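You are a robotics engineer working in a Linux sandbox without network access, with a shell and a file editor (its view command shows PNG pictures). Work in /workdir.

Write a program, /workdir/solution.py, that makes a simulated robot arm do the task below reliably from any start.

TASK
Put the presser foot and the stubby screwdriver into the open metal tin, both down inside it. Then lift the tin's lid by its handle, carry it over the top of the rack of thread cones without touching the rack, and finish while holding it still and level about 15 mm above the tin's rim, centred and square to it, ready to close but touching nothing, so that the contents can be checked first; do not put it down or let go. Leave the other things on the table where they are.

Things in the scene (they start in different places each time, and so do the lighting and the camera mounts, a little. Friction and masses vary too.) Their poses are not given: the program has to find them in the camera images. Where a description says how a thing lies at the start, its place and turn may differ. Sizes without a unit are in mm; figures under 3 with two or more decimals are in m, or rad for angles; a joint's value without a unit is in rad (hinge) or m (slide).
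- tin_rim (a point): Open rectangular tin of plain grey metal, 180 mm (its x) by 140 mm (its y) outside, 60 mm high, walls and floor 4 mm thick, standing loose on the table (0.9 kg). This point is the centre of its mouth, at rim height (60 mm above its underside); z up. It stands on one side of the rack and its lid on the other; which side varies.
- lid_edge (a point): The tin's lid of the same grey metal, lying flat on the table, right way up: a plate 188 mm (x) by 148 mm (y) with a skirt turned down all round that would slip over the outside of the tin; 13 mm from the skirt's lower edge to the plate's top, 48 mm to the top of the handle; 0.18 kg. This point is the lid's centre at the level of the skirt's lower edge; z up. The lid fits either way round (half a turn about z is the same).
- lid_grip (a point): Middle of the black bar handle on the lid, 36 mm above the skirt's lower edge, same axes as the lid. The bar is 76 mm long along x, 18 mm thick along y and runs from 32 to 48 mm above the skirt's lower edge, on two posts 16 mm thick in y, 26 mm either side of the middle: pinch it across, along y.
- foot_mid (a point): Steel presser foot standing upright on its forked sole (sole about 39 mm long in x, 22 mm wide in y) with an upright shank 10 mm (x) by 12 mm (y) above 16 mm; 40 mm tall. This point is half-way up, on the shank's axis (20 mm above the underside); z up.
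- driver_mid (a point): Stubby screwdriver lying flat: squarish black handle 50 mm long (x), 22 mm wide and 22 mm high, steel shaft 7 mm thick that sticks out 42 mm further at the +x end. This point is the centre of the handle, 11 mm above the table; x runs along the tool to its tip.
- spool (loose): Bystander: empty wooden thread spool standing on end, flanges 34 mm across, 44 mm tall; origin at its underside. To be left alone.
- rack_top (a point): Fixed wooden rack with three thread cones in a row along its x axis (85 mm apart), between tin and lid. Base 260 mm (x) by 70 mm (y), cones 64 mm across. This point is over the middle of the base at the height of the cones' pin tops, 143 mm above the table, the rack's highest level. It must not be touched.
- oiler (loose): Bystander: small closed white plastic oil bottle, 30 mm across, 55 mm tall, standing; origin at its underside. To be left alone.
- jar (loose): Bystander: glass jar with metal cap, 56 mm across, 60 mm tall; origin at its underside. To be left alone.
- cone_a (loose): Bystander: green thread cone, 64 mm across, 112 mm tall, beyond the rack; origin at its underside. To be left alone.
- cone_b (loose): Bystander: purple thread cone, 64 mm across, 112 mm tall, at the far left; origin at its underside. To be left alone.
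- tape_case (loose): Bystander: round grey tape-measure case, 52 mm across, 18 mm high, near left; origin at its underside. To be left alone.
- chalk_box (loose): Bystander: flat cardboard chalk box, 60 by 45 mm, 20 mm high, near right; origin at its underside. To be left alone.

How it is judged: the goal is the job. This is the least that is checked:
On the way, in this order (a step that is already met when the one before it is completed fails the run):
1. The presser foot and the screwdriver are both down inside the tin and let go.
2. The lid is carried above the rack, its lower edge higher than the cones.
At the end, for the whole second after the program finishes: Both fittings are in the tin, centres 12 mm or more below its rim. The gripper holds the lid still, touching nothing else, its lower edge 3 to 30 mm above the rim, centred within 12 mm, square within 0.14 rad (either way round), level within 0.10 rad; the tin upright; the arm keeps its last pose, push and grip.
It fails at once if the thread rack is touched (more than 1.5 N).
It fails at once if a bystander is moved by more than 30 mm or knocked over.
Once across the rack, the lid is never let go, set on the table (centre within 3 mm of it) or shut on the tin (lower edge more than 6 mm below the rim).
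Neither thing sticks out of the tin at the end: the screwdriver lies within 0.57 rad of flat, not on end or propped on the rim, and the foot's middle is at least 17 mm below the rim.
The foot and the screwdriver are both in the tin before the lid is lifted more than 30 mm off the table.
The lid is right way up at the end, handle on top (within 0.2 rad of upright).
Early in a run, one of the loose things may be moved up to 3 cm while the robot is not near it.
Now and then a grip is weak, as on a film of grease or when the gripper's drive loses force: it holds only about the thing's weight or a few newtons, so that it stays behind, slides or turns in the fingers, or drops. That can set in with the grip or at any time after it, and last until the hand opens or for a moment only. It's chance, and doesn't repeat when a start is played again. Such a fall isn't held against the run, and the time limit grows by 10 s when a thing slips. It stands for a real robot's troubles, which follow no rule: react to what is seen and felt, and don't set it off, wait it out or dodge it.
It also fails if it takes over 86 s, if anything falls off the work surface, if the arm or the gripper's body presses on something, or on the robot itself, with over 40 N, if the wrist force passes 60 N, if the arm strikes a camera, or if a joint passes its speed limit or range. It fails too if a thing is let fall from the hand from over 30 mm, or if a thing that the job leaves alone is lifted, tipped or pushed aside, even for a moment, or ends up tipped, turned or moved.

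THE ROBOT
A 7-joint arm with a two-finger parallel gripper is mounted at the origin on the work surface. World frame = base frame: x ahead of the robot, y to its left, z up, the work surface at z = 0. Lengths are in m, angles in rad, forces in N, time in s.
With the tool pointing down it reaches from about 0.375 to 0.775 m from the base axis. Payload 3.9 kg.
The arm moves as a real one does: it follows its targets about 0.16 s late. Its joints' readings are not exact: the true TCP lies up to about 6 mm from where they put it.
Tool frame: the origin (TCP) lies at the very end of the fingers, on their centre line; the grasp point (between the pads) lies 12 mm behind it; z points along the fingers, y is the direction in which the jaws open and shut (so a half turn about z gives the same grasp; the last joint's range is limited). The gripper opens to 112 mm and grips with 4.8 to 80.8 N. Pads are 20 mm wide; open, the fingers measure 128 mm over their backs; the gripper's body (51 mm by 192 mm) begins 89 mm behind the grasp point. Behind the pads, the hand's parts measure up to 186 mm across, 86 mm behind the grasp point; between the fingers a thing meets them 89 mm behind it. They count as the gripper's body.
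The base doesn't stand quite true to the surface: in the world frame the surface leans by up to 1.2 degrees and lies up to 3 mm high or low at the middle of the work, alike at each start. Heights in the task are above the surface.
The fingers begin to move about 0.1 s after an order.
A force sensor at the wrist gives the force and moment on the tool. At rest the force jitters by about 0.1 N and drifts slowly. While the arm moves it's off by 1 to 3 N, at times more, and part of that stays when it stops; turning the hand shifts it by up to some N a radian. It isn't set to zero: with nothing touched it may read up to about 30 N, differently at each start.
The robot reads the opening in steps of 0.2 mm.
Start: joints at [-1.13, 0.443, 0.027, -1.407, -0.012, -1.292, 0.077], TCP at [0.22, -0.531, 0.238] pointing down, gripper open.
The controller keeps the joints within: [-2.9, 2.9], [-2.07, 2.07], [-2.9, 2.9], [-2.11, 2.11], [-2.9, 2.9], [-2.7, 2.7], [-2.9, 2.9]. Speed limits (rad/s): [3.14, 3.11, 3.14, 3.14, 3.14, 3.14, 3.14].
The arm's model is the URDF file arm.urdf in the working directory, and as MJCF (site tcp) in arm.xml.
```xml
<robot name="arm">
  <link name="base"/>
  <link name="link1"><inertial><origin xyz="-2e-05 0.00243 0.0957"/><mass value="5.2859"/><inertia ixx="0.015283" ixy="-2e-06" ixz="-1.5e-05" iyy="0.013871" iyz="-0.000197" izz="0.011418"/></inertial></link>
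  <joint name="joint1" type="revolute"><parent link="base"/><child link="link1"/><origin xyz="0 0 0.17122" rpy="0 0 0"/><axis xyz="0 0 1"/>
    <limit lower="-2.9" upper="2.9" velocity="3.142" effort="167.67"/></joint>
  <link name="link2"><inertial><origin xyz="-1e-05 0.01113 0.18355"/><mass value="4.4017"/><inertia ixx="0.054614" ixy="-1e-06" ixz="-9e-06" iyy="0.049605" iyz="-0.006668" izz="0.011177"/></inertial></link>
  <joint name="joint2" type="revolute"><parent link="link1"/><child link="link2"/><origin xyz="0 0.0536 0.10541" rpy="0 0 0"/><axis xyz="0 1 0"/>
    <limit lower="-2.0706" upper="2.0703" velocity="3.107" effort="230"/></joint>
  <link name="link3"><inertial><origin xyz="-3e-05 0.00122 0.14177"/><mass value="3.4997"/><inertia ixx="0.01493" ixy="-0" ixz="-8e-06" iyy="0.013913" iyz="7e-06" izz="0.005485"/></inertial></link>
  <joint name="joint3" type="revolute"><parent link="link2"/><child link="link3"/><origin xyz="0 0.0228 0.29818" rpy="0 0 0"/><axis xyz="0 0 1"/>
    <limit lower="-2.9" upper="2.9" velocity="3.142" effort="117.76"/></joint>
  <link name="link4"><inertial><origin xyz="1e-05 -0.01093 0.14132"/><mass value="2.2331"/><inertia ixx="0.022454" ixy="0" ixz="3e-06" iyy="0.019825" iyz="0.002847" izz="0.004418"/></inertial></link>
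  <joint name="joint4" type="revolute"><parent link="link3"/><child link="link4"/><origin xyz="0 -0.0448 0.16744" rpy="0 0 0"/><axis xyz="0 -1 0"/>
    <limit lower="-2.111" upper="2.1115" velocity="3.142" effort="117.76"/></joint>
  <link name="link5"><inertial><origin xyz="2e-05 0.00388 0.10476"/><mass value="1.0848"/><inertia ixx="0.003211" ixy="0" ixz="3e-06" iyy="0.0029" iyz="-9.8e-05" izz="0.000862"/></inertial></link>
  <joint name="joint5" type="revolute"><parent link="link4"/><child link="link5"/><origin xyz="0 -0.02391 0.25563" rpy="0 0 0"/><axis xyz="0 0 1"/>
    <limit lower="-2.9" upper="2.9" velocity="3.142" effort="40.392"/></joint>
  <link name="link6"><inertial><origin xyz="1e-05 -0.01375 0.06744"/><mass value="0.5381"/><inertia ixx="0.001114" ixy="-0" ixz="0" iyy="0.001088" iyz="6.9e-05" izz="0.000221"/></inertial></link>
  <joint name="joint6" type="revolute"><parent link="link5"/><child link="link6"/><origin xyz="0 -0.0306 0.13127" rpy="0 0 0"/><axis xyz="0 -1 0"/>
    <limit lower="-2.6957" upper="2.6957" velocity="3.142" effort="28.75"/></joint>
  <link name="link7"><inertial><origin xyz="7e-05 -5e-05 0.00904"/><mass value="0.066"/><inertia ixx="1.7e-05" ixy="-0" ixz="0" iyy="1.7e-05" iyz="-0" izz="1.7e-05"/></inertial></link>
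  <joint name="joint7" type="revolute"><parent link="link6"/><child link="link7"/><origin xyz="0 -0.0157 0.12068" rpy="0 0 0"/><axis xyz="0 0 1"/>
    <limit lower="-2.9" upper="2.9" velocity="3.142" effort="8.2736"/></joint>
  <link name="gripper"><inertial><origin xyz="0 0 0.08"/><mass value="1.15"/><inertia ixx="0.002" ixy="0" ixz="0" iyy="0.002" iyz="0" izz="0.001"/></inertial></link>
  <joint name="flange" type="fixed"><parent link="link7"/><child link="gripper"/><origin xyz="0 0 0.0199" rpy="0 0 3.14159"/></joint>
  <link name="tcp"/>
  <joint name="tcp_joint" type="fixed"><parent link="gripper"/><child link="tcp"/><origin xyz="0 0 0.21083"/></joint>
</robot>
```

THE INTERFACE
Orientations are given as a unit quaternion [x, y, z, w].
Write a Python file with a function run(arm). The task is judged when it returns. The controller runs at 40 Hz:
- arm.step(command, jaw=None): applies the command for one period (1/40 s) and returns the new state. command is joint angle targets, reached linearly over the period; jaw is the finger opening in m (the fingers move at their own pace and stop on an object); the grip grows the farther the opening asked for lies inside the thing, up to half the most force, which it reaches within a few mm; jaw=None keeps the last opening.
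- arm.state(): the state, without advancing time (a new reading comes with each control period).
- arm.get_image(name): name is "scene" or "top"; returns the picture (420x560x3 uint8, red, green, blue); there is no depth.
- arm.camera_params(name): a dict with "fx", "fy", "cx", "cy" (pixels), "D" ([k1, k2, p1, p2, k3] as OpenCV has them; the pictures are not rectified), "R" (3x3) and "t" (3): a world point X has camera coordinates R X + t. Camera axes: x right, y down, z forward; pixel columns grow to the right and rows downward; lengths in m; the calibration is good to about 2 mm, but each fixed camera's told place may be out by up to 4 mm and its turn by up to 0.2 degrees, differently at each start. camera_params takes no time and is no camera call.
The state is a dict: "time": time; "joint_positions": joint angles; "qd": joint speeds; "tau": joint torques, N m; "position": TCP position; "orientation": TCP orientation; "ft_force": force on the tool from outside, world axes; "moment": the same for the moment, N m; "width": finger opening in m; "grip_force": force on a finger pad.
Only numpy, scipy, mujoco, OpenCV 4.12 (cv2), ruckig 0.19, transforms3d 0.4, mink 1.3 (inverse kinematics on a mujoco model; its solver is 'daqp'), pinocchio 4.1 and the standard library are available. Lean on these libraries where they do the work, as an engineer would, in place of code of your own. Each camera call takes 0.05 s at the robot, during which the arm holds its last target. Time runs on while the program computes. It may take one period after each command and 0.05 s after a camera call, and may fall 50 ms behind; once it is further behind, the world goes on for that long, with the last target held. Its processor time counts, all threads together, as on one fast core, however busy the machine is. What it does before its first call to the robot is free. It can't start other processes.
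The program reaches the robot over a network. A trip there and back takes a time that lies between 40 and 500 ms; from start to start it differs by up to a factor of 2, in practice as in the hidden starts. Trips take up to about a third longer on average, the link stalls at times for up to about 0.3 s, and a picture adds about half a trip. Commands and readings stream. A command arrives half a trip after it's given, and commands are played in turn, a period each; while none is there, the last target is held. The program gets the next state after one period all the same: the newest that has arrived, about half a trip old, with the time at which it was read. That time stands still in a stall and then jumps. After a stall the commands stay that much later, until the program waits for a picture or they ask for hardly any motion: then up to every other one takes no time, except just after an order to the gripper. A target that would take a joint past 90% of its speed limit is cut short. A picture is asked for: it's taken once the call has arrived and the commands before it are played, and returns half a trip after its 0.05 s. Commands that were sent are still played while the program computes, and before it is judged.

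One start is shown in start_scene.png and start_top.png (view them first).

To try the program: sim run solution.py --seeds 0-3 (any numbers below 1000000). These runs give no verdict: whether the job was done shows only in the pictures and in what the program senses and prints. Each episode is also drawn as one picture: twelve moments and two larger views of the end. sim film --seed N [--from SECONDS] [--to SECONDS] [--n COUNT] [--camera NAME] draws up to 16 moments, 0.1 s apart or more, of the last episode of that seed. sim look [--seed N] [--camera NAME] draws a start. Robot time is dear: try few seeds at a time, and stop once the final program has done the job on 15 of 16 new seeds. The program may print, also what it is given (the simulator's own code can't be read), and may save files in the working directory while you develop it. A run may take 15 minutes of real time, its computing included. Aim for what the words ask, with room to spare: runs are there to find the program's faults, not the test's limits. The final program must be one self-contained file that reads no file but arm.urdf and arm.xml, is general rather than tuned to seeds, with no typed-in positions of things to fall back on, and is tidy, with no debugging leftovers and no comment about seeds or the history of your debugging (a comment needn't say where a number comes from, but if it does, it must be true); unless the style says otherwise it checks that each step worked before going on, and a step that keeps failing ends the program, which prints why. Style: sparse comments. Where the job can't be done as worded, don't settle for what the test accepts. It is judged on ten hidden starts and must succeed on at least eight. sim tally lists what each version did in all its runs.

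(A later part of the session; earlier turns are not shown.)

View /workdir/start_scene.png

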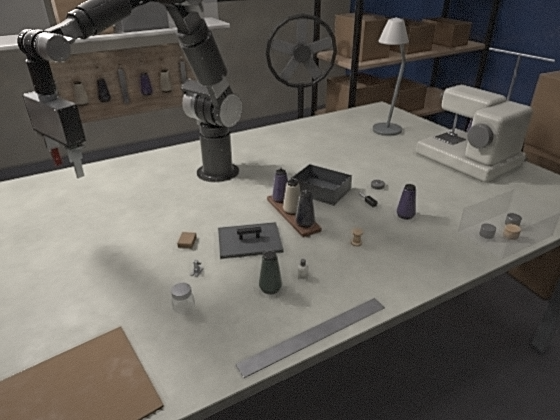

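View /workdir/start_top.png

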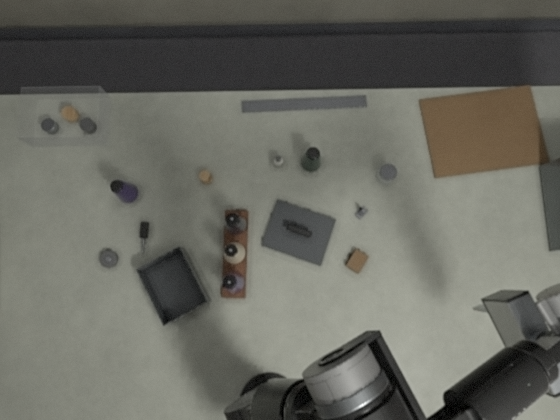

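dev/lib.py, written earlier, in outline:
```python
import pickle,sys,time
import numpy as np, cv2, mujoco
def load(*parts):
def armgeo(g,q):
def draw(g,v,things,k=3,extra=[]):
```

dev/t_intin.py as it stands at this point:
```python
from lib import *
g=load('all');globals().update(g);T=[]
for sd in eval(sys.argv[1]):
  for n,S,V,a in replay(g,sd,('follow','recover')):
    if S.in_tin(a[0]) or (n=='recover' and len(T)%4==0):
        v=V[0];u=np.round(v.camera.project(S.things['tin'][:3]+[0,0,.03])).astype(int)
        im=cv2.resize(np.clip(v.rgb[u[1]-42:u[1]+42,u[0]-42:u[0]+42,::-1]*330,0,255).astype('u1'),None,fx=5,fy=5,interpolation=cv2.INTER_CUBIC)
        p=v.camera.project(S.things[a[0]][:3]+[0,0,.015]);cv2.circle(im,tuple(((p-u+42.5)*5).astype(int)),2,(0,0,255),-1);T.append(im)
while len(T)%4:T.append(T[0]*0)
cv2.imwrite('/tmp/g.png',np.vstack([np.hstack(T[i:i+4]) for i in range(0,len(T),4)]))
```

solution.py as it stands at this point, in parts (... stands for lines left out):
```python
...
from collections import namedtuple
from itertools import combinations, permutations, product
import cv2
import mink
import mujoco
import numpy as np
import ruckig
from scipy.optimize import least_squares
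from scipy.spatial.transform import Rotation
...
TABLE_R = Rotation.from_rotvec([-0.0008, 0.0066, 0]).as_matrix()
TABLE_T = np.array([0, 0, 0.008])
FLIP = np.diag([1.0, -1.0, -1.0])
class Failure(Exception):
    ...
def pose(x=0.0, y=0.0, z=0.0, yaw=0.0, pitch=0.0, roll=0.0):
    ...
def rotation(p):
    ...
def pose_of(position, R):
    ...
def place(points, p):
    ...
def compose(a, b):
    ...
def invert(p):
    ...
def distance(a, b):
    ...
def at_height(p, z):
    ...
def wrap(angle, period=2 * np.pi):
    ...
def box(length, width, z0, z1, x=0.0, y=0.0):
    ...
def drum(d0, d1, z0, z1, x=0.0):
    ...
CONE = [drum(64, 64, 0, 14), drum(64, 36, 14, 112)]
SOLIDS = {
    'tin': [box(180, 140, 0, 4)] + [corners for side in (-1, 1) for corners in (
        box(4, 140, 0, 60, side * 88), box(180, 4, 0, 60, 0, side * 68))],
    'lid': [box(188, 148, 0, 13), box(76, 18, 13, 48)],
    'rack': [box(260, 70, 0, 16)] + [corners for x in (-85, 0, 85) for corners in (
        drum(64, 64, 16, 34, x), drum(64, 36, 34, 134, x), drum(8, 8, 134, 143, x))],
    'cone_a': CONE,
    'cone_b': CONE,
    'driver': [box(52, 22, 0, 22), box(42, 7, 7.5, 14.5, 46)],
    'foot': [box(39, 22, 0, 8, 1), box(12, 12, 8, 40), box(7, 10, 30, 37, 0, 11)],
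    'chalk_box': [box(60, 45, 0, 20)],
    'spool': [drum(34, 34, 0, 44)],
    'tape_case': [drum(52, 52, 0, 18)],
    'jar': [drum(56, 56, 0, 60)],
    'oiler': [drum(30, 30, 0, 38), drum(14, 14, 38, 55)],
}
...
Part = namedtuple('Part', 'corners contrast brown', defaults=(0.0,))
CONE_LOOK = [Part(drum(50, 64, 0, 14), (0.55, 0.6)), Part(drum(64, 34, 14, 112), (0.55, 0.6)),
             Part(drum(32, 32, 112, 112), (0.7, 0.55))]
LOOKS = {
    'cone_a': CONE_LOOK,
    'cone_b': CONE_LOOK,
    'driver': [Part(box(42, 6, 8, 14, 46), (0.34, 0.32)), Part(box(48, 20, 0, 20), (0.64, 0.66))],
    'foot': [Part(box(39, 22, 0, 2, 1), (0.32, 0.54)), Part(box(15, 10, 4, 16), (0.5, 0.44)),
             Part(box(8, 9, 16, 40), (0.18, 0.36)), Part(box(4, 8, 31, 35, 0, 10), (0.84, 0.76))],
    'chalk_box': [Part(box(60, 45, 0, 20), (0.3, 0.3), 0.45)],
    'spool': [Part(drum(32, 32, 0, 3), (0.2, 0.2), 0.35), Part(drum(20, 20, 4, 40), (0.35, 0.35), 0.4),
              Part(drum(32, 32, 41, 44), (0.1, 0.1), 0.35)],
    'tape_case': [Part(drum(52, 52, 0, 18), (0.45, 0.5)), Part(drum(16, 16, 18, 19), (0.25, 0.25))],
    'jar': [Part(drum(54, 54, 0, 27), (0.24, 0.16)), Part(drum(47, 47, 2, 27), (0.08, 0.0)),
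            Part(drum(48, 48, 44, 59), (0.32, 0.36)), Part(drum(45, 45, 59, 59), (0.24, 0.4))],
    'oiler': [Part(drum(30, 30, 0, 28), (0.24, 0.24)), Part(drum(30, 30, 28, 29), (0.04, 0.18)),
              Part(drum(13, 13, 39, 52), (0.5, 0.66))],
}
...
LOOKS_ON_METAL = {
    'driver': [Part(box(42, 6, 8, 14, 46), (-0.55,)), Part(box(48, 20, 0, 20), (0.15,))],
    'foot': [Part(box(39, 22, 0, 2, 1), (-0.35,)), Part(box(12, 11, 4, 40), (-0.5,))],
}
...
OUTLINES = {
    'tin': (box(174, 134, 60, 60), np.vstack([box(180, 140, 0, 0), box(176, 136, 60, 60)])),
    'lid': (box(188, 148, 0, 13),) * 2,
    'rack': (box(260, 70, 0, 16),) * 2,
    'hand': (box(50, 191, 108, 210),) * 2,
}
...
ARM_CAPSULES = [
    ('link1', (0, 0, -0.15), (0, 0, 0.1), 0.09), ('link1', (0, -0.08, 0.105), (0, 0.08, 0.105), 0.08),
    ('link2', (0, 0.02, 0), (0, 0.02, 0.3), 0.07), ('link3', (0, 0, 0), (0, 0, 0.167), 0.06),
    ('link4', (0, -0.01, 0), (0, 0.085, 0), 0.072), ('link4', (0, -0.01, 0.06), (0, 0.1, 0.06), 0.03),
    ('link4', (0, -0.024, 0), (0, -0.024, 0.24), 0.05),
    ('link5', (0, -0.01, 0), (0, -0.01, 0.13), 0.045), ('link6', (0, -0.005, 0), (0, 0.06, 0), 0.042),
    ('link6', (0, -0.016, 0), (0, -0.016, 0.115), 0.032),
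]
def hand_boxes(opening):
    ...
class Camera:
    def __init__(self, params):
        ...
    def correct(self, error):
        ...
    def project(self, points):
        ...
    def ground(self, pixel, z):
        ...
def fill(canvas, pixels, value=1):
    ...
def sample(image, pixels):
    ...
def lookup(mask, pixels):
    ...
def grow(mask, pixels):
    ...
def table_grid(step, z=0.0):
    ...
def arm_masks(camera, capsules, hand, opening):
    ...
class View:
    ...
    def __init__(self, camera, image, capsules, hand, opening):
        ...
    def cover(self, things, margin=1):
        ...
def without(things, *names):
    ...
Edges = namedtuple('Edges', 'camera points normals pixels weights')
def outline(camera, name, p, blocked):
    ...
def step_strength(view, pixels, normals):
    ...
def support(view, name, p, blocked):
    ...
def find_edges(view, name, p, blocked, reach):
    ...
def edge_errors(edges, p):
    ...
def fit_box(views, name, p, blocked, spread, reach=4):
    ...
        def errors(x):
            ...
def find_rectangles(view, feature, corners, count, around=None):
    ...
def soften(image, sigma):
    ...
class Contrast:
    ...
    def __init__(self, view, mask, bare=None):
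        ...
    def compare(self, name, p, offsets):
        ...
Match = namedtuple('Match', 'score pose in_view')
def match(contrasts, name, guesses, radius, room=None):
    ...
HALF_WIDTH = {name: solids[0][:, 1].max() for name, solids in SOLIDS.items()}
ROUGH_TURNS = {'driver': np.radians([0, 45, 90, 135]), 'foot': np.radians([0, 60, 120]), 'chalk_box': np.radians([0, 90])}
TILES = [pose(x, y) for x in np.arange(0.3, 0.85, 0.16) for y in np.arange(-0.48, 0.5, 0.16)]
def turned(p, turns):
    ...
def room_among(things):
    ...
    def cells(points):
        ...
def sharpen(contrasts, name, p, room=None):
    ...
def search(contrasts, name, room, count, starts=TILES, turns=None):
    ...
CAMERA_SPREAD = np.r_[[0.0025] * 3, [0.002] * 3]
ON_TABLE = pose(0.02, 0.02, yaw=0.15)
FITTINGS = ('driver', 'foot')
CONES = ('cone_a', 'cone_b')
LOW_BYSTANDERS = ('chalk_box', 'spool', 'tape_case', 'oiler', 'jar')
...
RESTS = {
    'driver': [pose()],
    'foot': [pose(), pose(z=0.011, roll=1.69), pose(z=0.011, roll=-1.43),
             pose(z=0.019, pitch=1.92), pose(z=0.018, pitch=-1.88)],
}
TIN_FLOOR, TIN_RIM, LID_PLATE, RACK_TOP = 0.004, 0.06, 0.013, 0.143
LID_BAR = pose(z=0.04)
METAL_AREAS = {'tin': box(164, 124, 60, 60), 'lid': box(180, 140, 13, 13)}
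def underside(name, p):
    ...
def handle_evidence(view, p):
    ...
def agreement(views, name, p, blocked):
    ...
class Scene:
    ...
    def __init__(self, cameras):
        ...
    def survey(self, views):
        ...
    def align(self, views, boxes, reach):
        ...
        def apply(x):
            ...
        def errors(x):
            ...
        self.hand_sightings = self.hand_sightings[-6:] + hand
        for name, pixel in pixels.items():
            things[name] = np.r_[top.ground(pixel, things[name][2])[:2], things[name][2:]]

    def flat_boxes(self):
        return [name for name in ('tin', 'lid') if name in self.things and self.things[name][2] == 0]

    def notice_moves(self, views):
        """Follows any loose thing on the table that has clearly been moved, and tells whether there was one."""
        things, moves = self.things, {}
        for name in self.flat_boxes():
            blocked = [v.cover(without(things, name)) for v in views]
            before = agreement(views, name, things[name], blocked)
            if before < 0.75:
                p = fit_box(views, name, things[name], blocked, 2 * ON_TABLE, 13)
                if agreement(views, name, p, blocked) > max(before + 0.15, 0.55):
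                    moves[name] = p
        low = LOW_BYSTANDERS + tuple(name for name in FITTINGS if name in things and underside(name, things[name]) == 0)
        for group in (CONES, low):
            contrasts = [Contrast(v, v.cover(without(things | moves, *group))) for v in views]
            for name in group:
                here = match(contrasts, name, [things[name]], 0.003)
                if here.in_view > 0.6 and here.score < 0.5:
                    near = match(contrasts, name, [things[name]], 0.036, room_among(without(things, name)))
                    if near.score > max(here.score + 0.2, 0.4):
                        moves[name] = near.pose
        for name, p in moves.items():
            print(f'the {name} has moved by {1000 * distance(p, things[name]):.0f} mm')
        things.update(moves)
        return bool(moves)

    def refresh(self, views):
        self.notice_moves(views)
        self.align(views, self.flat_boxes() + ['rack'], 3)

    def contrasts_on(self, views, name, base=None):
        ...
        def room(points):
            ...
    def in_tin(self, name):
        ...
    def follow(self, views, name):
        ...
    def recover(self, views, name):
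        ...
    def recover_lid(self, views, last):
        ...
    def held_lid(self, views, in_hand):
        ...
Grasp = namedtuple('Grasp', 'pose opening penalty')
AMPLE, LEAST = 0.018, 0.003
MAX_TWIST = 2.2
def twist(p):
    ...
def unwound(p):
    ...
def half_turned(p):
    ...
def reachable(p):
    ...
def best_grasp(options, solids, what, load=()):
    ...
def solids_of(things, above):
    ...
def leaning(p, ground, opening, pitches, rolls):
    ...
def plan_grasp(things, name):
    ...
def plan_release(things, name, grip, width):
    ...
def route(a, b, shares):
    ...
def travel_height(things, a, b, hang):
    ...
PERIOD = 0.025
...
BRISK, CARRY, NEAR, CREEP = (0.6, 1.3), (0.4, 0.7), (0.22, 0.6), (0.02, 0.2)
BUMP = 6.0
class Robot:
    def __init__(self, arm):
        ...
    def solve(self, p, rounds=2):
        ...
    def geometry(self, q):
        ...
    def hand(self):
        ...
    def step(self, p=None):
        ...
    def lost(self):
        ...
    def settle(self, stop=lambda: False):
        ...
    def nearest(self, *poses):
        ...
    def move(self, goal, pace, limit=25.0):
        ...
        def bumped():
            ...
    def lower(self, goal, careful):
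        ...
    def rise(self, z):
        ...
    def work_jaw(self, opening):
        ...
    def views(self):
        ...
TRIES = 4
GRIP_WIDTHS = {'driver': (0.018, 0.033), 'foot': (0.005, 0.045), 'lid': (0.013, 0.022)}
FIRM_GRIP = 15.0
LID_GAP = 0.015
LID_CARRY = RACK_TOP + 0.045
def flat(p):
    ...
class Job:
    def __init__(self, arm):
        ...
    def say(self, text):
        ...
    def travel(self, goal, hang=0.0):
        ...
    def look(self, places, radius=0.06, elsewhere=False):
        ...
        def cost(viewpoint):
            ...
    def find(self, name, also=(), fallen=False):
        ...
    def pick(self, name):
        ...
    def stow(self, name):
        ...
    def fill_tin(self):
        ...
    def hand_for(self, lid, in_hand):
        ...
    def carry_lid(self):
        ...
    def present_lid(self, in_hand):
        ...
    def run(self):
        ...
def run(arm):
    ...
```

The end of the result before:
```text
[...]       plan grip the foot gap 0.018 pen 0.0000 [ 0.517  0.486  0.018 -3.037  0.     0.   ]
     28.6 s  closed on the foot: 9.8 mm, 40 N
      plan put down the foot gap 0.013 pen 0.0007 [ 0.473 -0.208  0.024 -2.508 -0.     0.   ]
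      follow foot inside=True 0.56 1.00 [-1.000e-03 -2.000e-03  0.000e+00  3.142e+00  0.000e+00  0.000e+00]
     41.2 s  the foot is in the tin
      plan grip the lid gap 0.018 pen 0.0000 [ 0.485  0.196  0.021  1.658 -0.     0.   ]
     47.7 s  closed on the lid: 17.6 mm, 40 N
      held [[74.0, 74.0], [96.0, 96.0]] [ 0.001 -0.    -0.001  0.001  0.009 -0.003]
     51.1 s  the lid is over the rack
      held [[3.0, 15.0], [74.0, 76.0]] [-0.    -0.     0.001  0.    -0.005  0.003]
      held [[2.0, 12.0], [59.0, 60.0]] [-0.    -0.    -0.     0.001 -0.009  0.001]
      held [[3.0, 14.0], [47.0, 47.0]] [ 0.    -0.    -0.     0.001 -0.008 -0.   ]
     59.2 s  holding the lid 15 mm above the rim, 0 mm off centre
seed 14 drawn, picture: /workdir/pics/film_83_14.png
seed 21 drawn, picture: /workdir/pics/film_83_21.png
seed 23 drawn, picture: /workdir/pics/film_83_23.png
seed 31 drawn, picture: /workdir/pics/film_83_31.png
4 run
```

```bash
cd /workdir/dev; python - <<'E'
from lib import *
for sd,t0,t1,k in((24,46.3,48,3),(14,30,31.6,3)):
  L=pickle.load(open(f'/workdir/data/run{sd:03d}.pkl','rb'));f0=None
  for q,j,s in L['steps'][::k]:
    if t0<s['time']<t1:
        if f0 is None:f0=s['ft_force'];m0=s['moment']
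        print(round(s['time'],2),s['position'].round(4),(s['ft_force']-f0).round(1),round(s['width'],4),round(s['grip_force'],1))
E
python t_intin.py "[31,14,21,23]"; cp /tmp/g.png /tmp/h.png
cat > t_end.py <<'E'
from lib import *
g=load('all');globals().update(g);T=[]
import io,contextlib
for sd in eval(sys.argv[1]):
  R=list(replay(g,sd,('held_lid',)))
  if not R:continue
  n,S,V,a=R[-1]
  with contextlib.redirect_stdout(io.StringIO()):p=compose(V[0].hand,S.held_lid(V,*a))
  for v in V:
    u=np.round(v.camera.project(S.things['tin'][:3]+[0,0,.07])).astype(int)
    im=cv2.resize(np.clip(v.rgb[u[1]-48:u[1]+48,u[0]-55:u[0]+55,::-1]*260,0,255).astype('u1'),None,fx=4,fy=4,interpolation=cv2.INTER_CUBIC)
    for P,col in((place(SOLIDS['lid'][0],p),(0,0,255)),(place(box(180,140,0,60),S.things['tin']),(0,255,0))):
      for q in v.camera.project(P):cv2.circle(im,tuple(((q-u+[55.5,48.5])*4).astype(int)),2,col,-1)
    cv2.putText(im,str(sd),(5,20),0,.7,(0,0,255));T.append(im)
while len(T)%4:T.append(T[0]*0)
cv2.imwrite('/tmp/g.png',np.vstack([np.hstack(T[i:i+4]) for i in range(0,len(T),4)]))
E
python t_end.py "[31,14,21,23,22,24]"
```

View /tmp/h.png

View /tmp/g.png

```text
46.35 [0.5232 0.1186 0.0255] [0. 0. 0.] 0.0455 0.0
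46.42 [0.5232 0.1186 0.0255] [0. 0. 0.] 0.0401 0.0
46.5 [0.5232 0.1186 0.0255] [-0.1  0.1  0. ] 0.0306 0.0
46.58 [0.5233 0.1186 0.0255] [ 0.3  0.1 -0.1] 0.0212 0.1
46.64 [0.5233 0.1186 0.0255] [ 0.3  0.1 -0.5] 0.0176 40.4
46.73 [0.5233 0.1186 0.0255] [ 0.1  0.  -0.2] 0.0176 40.4
46.8 [0.5233 0.1187 0.0255] [-0.   0.1 -0.2] 0.0178 10.7
46.88 [0.5233 0.1186 0.0255] [ 0.1  0.1 -0.3] 0.0181 6.9
46.95 [0.5233 0.1187 0.0255] [ 0.1  0.1 -0.3] 0.0181 6.8
47.02 [0.5233 0.1187 0.0255] [ 0.1  0.1 -0.4] 0.0181 6.8
47.09 [0.5233 0.1187 0.0255] [ 0.1  0.2 -0.4] 0.0181 6.8
47.17 [0.5212 0.118  0.026 ] [ 1.3  0.2 -2. ] 0.0181 6.8
47.24 [0.5186 0.1172 0.0298] [-0.6 -0.6 -3.1] 0.0181 6.8
47.33 [0.5191 0.1174 0.0409] [-0.4 -0.5 -0.7] 0.0178 6.8
47.4 [0.5206 0.1178 0.0545] [-0.8 -0.9 -0.6] 0.0114 0.0
47.46 [0.5212 0.118  0.0661] [ 0.2 -1.3 -0.9] 0.0033 0.0
47.55 [0.5217 0.1182 0.0854] [ 0.9 -1.2 -0.4] 0.0004 0.0
47.62 [0.5222 0.1184 0.0995] [1.3 0.5 1. ] 0.0004 0.0
47.7 [0.5232 0.1187 0.1119] [0.2 0.7 0.5] 0.0004 0.0
47.77 [0.5232 0.1187 0.1167] [ 0.2 -0.7  0.7] 0.0004 0.0
47.85 [0.523  0.1186 0.1183] [ 0.2 -0.3  0.2] 0.0004 0.0
47.92 [0.5229 0.1186 0.1189] [ 0.1 -0.2 -0.1] 0.0004 0.0
30.02 [ 0.6141 -0.1794  0.0221] [0. 0. 0.] 0.0343 0.0
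30.08 [ 0.6141 -0.1794  0.0221] [0.1 0.  0.1] 0.0263 0.0
30.16 [ 0.6141 -0.1794  0.0221] [ 0.8 -0.4  0. ] 0.0169 0.0
30.23 [ 0.6141 -0.1794  0.0222] [-0.4 -0.2  2.4] 0.0098 40.4
30.32 [ 0.6141 -0.1794  0.0222] [ 0.1 -0.1  2.4] 0.0098 40.4
30.38 [ 0.6141 -0.1794  0.0222] [ 0.1 -0.   2.5] 0.0098 40.4
30.45 [ 0.6141 -0.1794  0.0221] [ 0.2 -0.2  1. ] 0.01 9.6
30.54 [ 0.6141 -0.1794  0.0221] [ 0.3 -0.1  0.4] 0.01 4.3
30.61 [ 0.6141 -0.1794  0.0221] [ 0.1 -0.1  0.4] 0.01 4.2
30.69 [ 0.6141 -0.1794  0.0221] [ 1.1 -0.4  0.3] 0.01 4.2
30.76 [ 0.6117 -0.1788  0.0227] [ 1.2 -0.3 -1.9] 0.01 4.2
30.83 [ 0.6094 -0.1783  0.0278] [-0.9 -0.2 -1.6] 0.01 4.2
30.92 [ 0.6106 -0.1786  0.0407] [ 0.9  0.3 -0.9] 0.0098 4.1
30.99 [ 0.6123 -0.179   0.0558] [-0.7  0.7  1.9] 0.0022 0.0
31.07 [ 0.613  -0.1792  0.0709] [-0.8 -0.5 -0.3] 0.0004 0.0
31.13 [ 0.6133 -0.1793  0.0844] [-0.4 -0.1  1.7] 0.0004 0.0
31.22 [ 0.6143 -0.1796  0.0974] [-1.3  0.6  2.3] 0.0004 0.0
31.29 [ 0.6145 -0.1796  0.1027] [-0.1  0.6  0.6] 0.0004 0.0
31.37 [ 0.6142 -0.1795  0.1043] [-0.3  0.1  0. ] 0.0004 0.0
31.44 [ 0.6139 -0.1795  0.1047] [ 0.   0.2 -0. ] 0.0004 0.0
31.51 [ 0.6139 -0.1795  0.1049] [-0.   0.   0.2] 0.0004 0.0
31.59 [ 0.6141 -0.1795  0.1053] [-0.   0.2  0. ] 0.0004 0.0
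```

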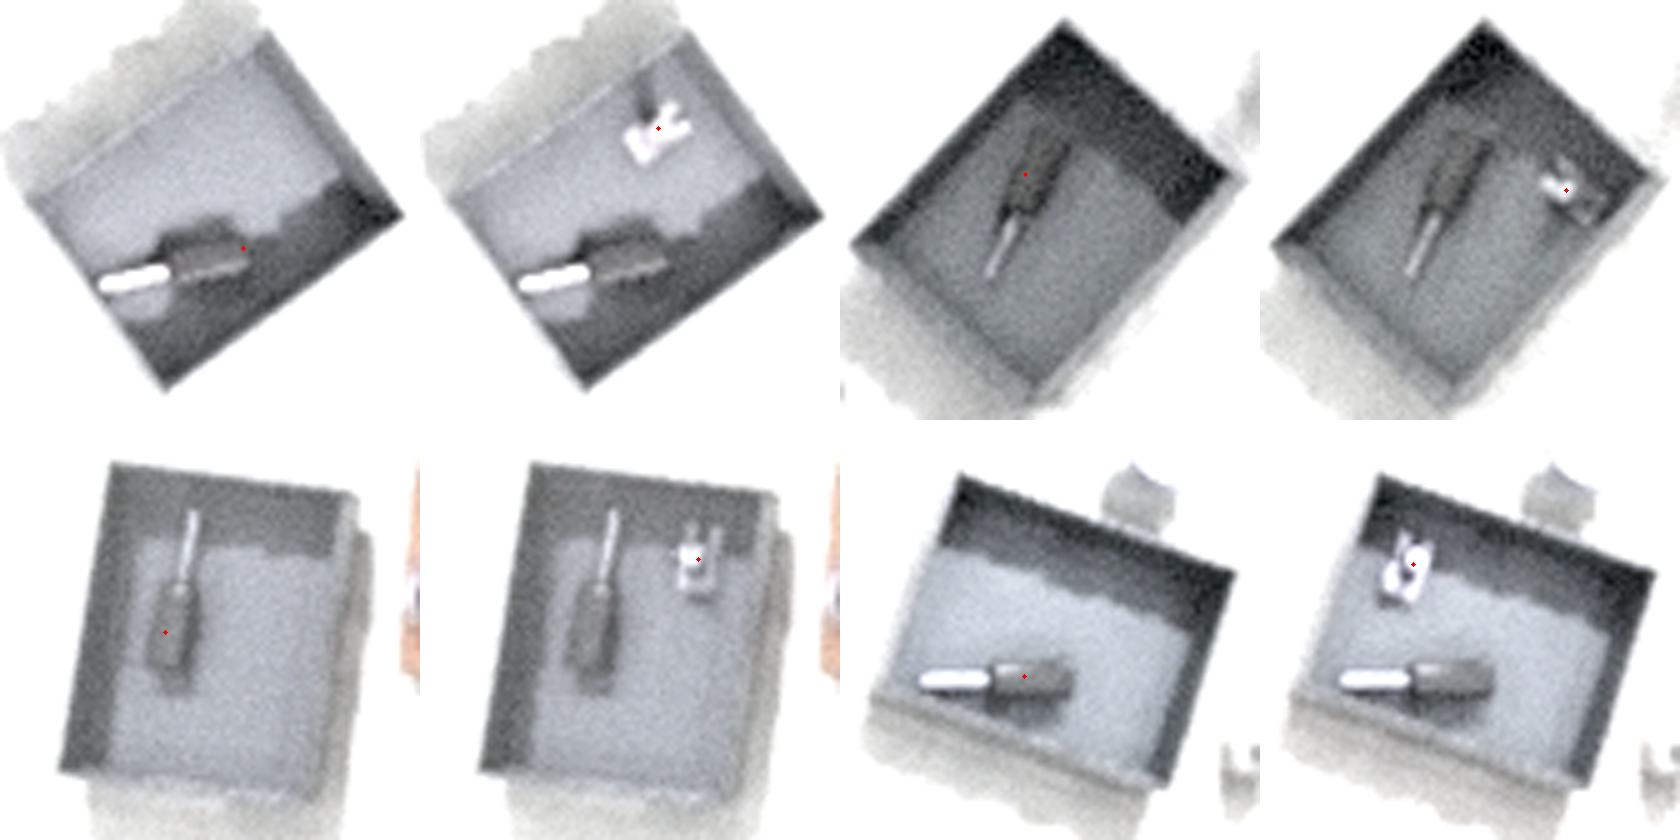

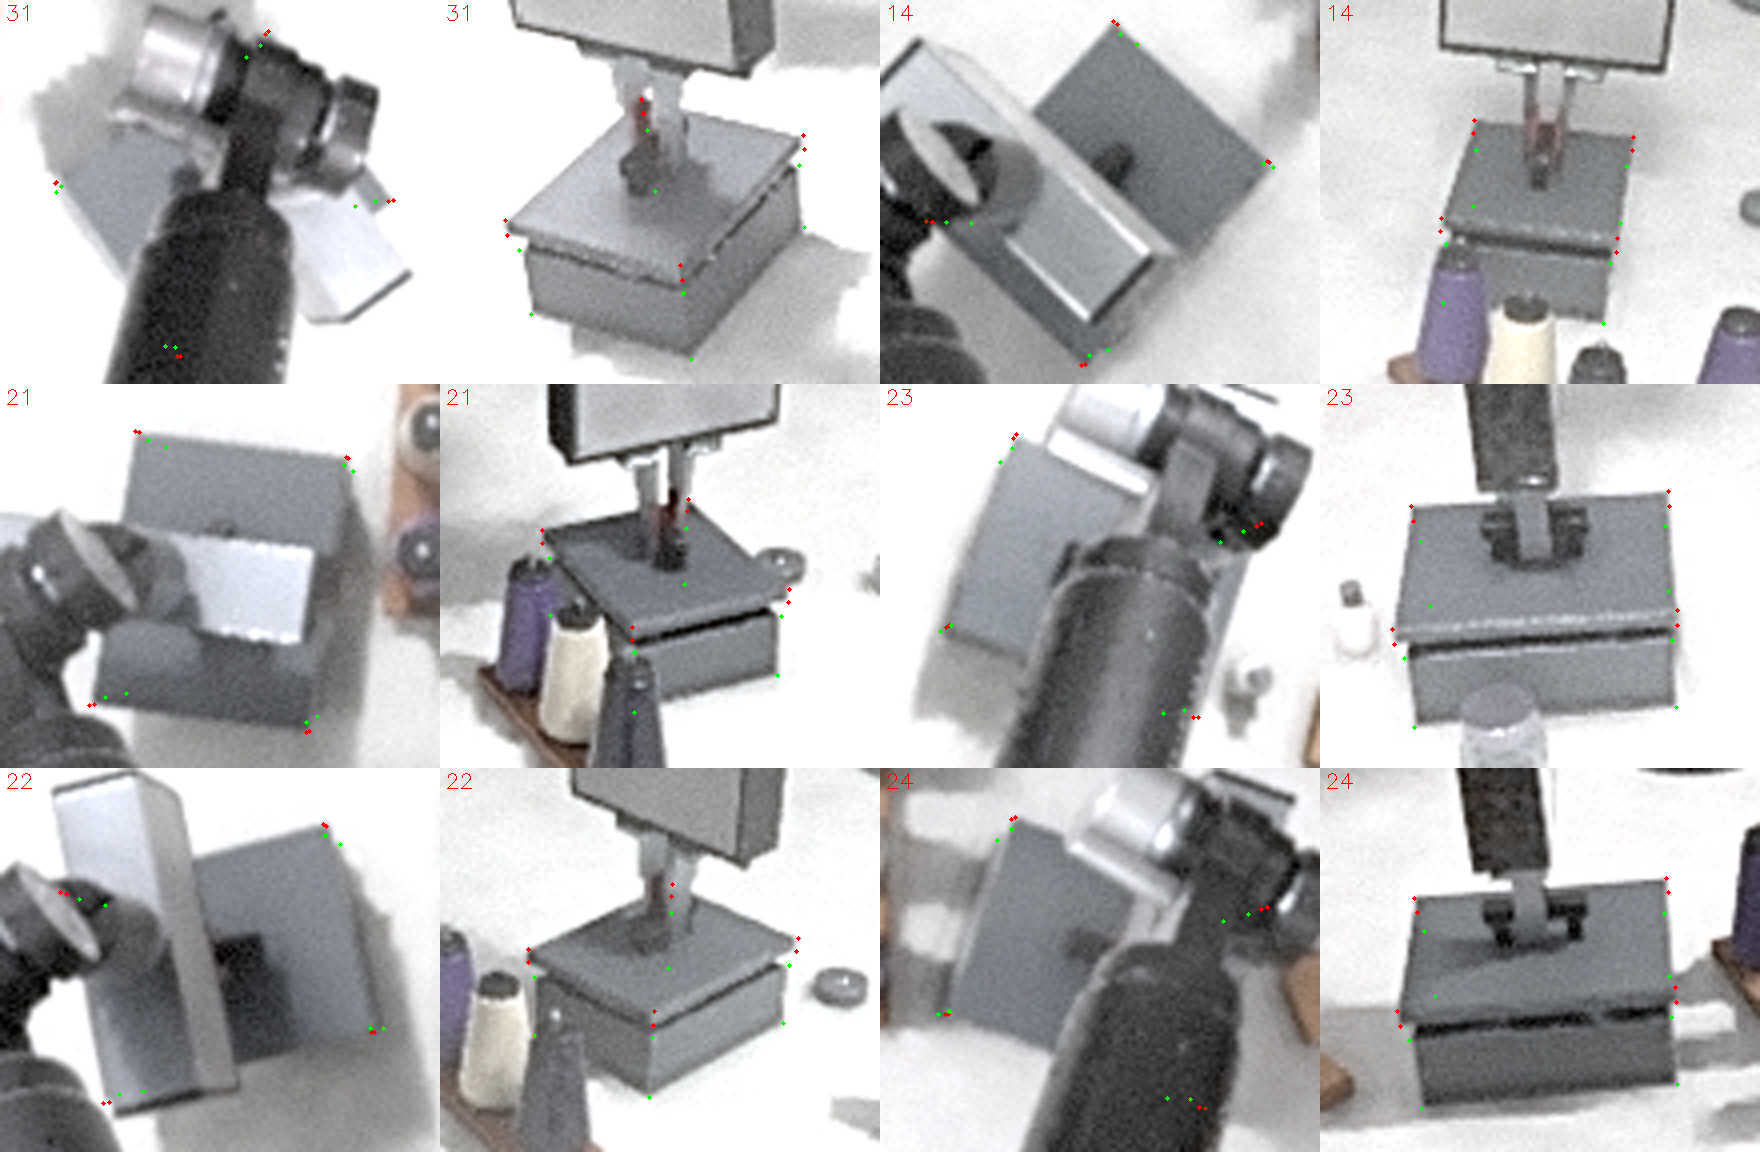

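```bash
cd /workdir/dev; cat > /tmp/m.py <<'E'
import sys;sys.path.insert(0,'/workdir/dev')
from lib import *
g=load('all');globals().update(g)
R=list(replay(g,31,('notice_moves',)));T=[]
for n,S,V,a in R[:2]:
  for v in V:
    u=np.round(v.camera.project(S.things['driver'][:3])).astype(int)*6
    T.append(draw(g,v,{k:S.things[k] for k in('driver','lid','rack')},6)[u[1]-210:u[1]+210,u[0]-220:u[0]+220])
print(R[0][1].things['driver'],R[1][1].things['driver'])
cv2.imwrite('/tmp/g.png',np.hstack(T))
L=pickle.load(open('/workdir/data/run031.pkl','rb'));f0=None
for q,j,s in L['steps'][::5]:
    if 9.3<s['time']<11 or 17<s['time']<20.5:
        if f0 is None:f0=s['ft_force']
        print(round(s['time'],2),s['position'].round(4),(s['ft_force']-f0).round(1),round(s['width'],4),round(s['grip_force'],1))
E
python /tmp/m.py
```

View /tmp/g.png

```text
[0.426125  0.027125  0.        1.6406095 0.        0.       ] [0.42727788 0.02837992 0.         1.6406095  0.         0.        ]
9.34 [0.4272 0.0334 0.0133] [0. 0. 0.] 0.0459 0.0
9.47 [0.4271 0.0333 0.0116] [-0.3  0.1 -0.5] 0.0459 0.0
9.59 [0.4269 0.0333 0.0109] [-0.2  0.3 -0.3] 0.0459 0.0
9.71 [0.427  0.0334 0.0107] [-0.3  0.3 -0.4] 0.0459 0.0
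9.84 [0.427  0.0334 0.0107] [-0.3  0.3 -0.4] 0.0372 0.0
9.97 [0.427  0.0334 0.0108] [-0.2 -0.1  3.5] 0.0225 37.7
10.09 [0.427  0.0334 0.0108] [-0.5  0.7  2.2] 0.0223 39.3
10.2 [0.427  0.0334 0.0108] [-0.5  0.6  2.2] 0.0223 39.3
10.35 [0.427  0.0334 0.0108] [-0.6  0.6  2.3] 0.0223 39.3
10.47 [0.4268 0.0333 0.0109] [ 1.   0.3 -1. ] 0.0223 39.3
10.59 [0.4232 0.0326 0.0172] [-0.2  0.9 -1.9] 0.0223 39.3
10.72 [0.4227 0.0324 0.0358] [-0.7  0.9 -1.8] 0.0223 39.3
10.84 [0.4236 0.0323 0.0583] [ 0.3 -0.5 -0.2] 0.0223 39.3
10.97 [0.4243 0.0325 0.0851] [ 0.1  0.6 -1.7] 0.0223 39.3
17.1 [ 0.401  -0.2055  0.0465] [-0.2  0.1 -1.2] 0.0223 39.3
17.23 [ 0.401  -0.2055  0.044 ] [-0.8  0.4 -1.2] 0.0223 39.3
17.35 [ 0.401  -0.2054  0.0415] [-0.2 -0.1 -0.3] 0.0223 39.3
17.48 [ 0.401  -0.2054  0.039 ] [-0.1  0.3 -0.8] 0.0223 39.3
17.6 [ 0.401  -0.2053  0.0365] [-0.9 -0.1 -0.4] 0.0223 39.3
17.73 [ 0.4009 -0.2056  0.034 ] [-0.4  0.2 -0.8] 0.0223 39.3
17.84 [ 0.4008 -0.2057  0.0317] [-0.4  0.  -0.2] 0.0223 39.3
17.98 [ 0.4008 -0.2056  0.029 ] [-0.8  0.4 -0.5] 0.0223 39.3
18.1 [ 0.4009 -0.2056  0.0265] [-0.3  0.1 -1. ] 0.0223 39.3
18.21 [ 0.4009 -0.2055  0.0244] [-0.2  0.4 -0.7] 0.0223 39.3
18.35 [ 0.4008 -0.2055  0.0217] [-0.6  0.5 -1.2] 0.0223 39.3
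18.48 [ 0.4008 -0.2054  0.0202] [-0.3  0.4 -0.8] 0.0223 39.3
18.6 [ 0.4009 -0.2054  0.0199] [-0.2  0.3 -0.9] 0.0223 39.3
18.73 [ 0.4009 -0.2054  0.0199] [-0.2  0.3 -0.2] 0.0274 0.0
18.85 [ 0.4009 -0.2054  0.0199] [-0.3  0.3 -0.3] 0.0355 0.0
18.98 [ 0.4008 -0.2057  0.0199] [-0.4  0.2 -0.2] 0.0363 0.0
19.1 [ 0.4008 -0.2058  0.0199] [-0.4  0.2 -0.3] 0.0363 0.0
19.22 [ 0.4007 -0.2058  0.0199] [-0.4  0.2 -0.3] 0.0363 0.0
19.35 [ 0.4007 -0.2058  0.0199] [-0.4  0.2 -0.3] 0.0363 0.0
19.48 [ 0.3964 -0.2055  0.0234] [-0.9  0.2 -1.3] 0.0363 0.0
19.6 [ 0.3971 -0.206   0.0394] [-0.  -0.5 -1.3] 0.0363 0.0
19.73 [ 0.398  -0.2068  0.0626] [-0.4  0.6 -1.7] 0.0363 0.0
19.86 [ 0.3988 -0.2075  0.0898] [ 0.1  0.5 -0.9] 0.0363 0.0
19.98 [ 0.3986 -0.2077  0.1121] [-1.   0.5 -2. ] 0.0363 0.0
20.1 [ 0.399  -0.208   0.1372] [-0.5 -0.1 -0.7] 0.0363 0.0
20.23 [ 0.3994 -0.2083  0.158 ] [-0.5 -0.9  1. ] 0.0363 0.0
20.35 [ 0.3997 -0.2081  0.1706] [-0.5  0.   0.5] 0.0363 0.0
20.47 [ 0.4003 -0.2075  0.1757] [-0.4  0.3  0.1] 0.0363 0.0
```

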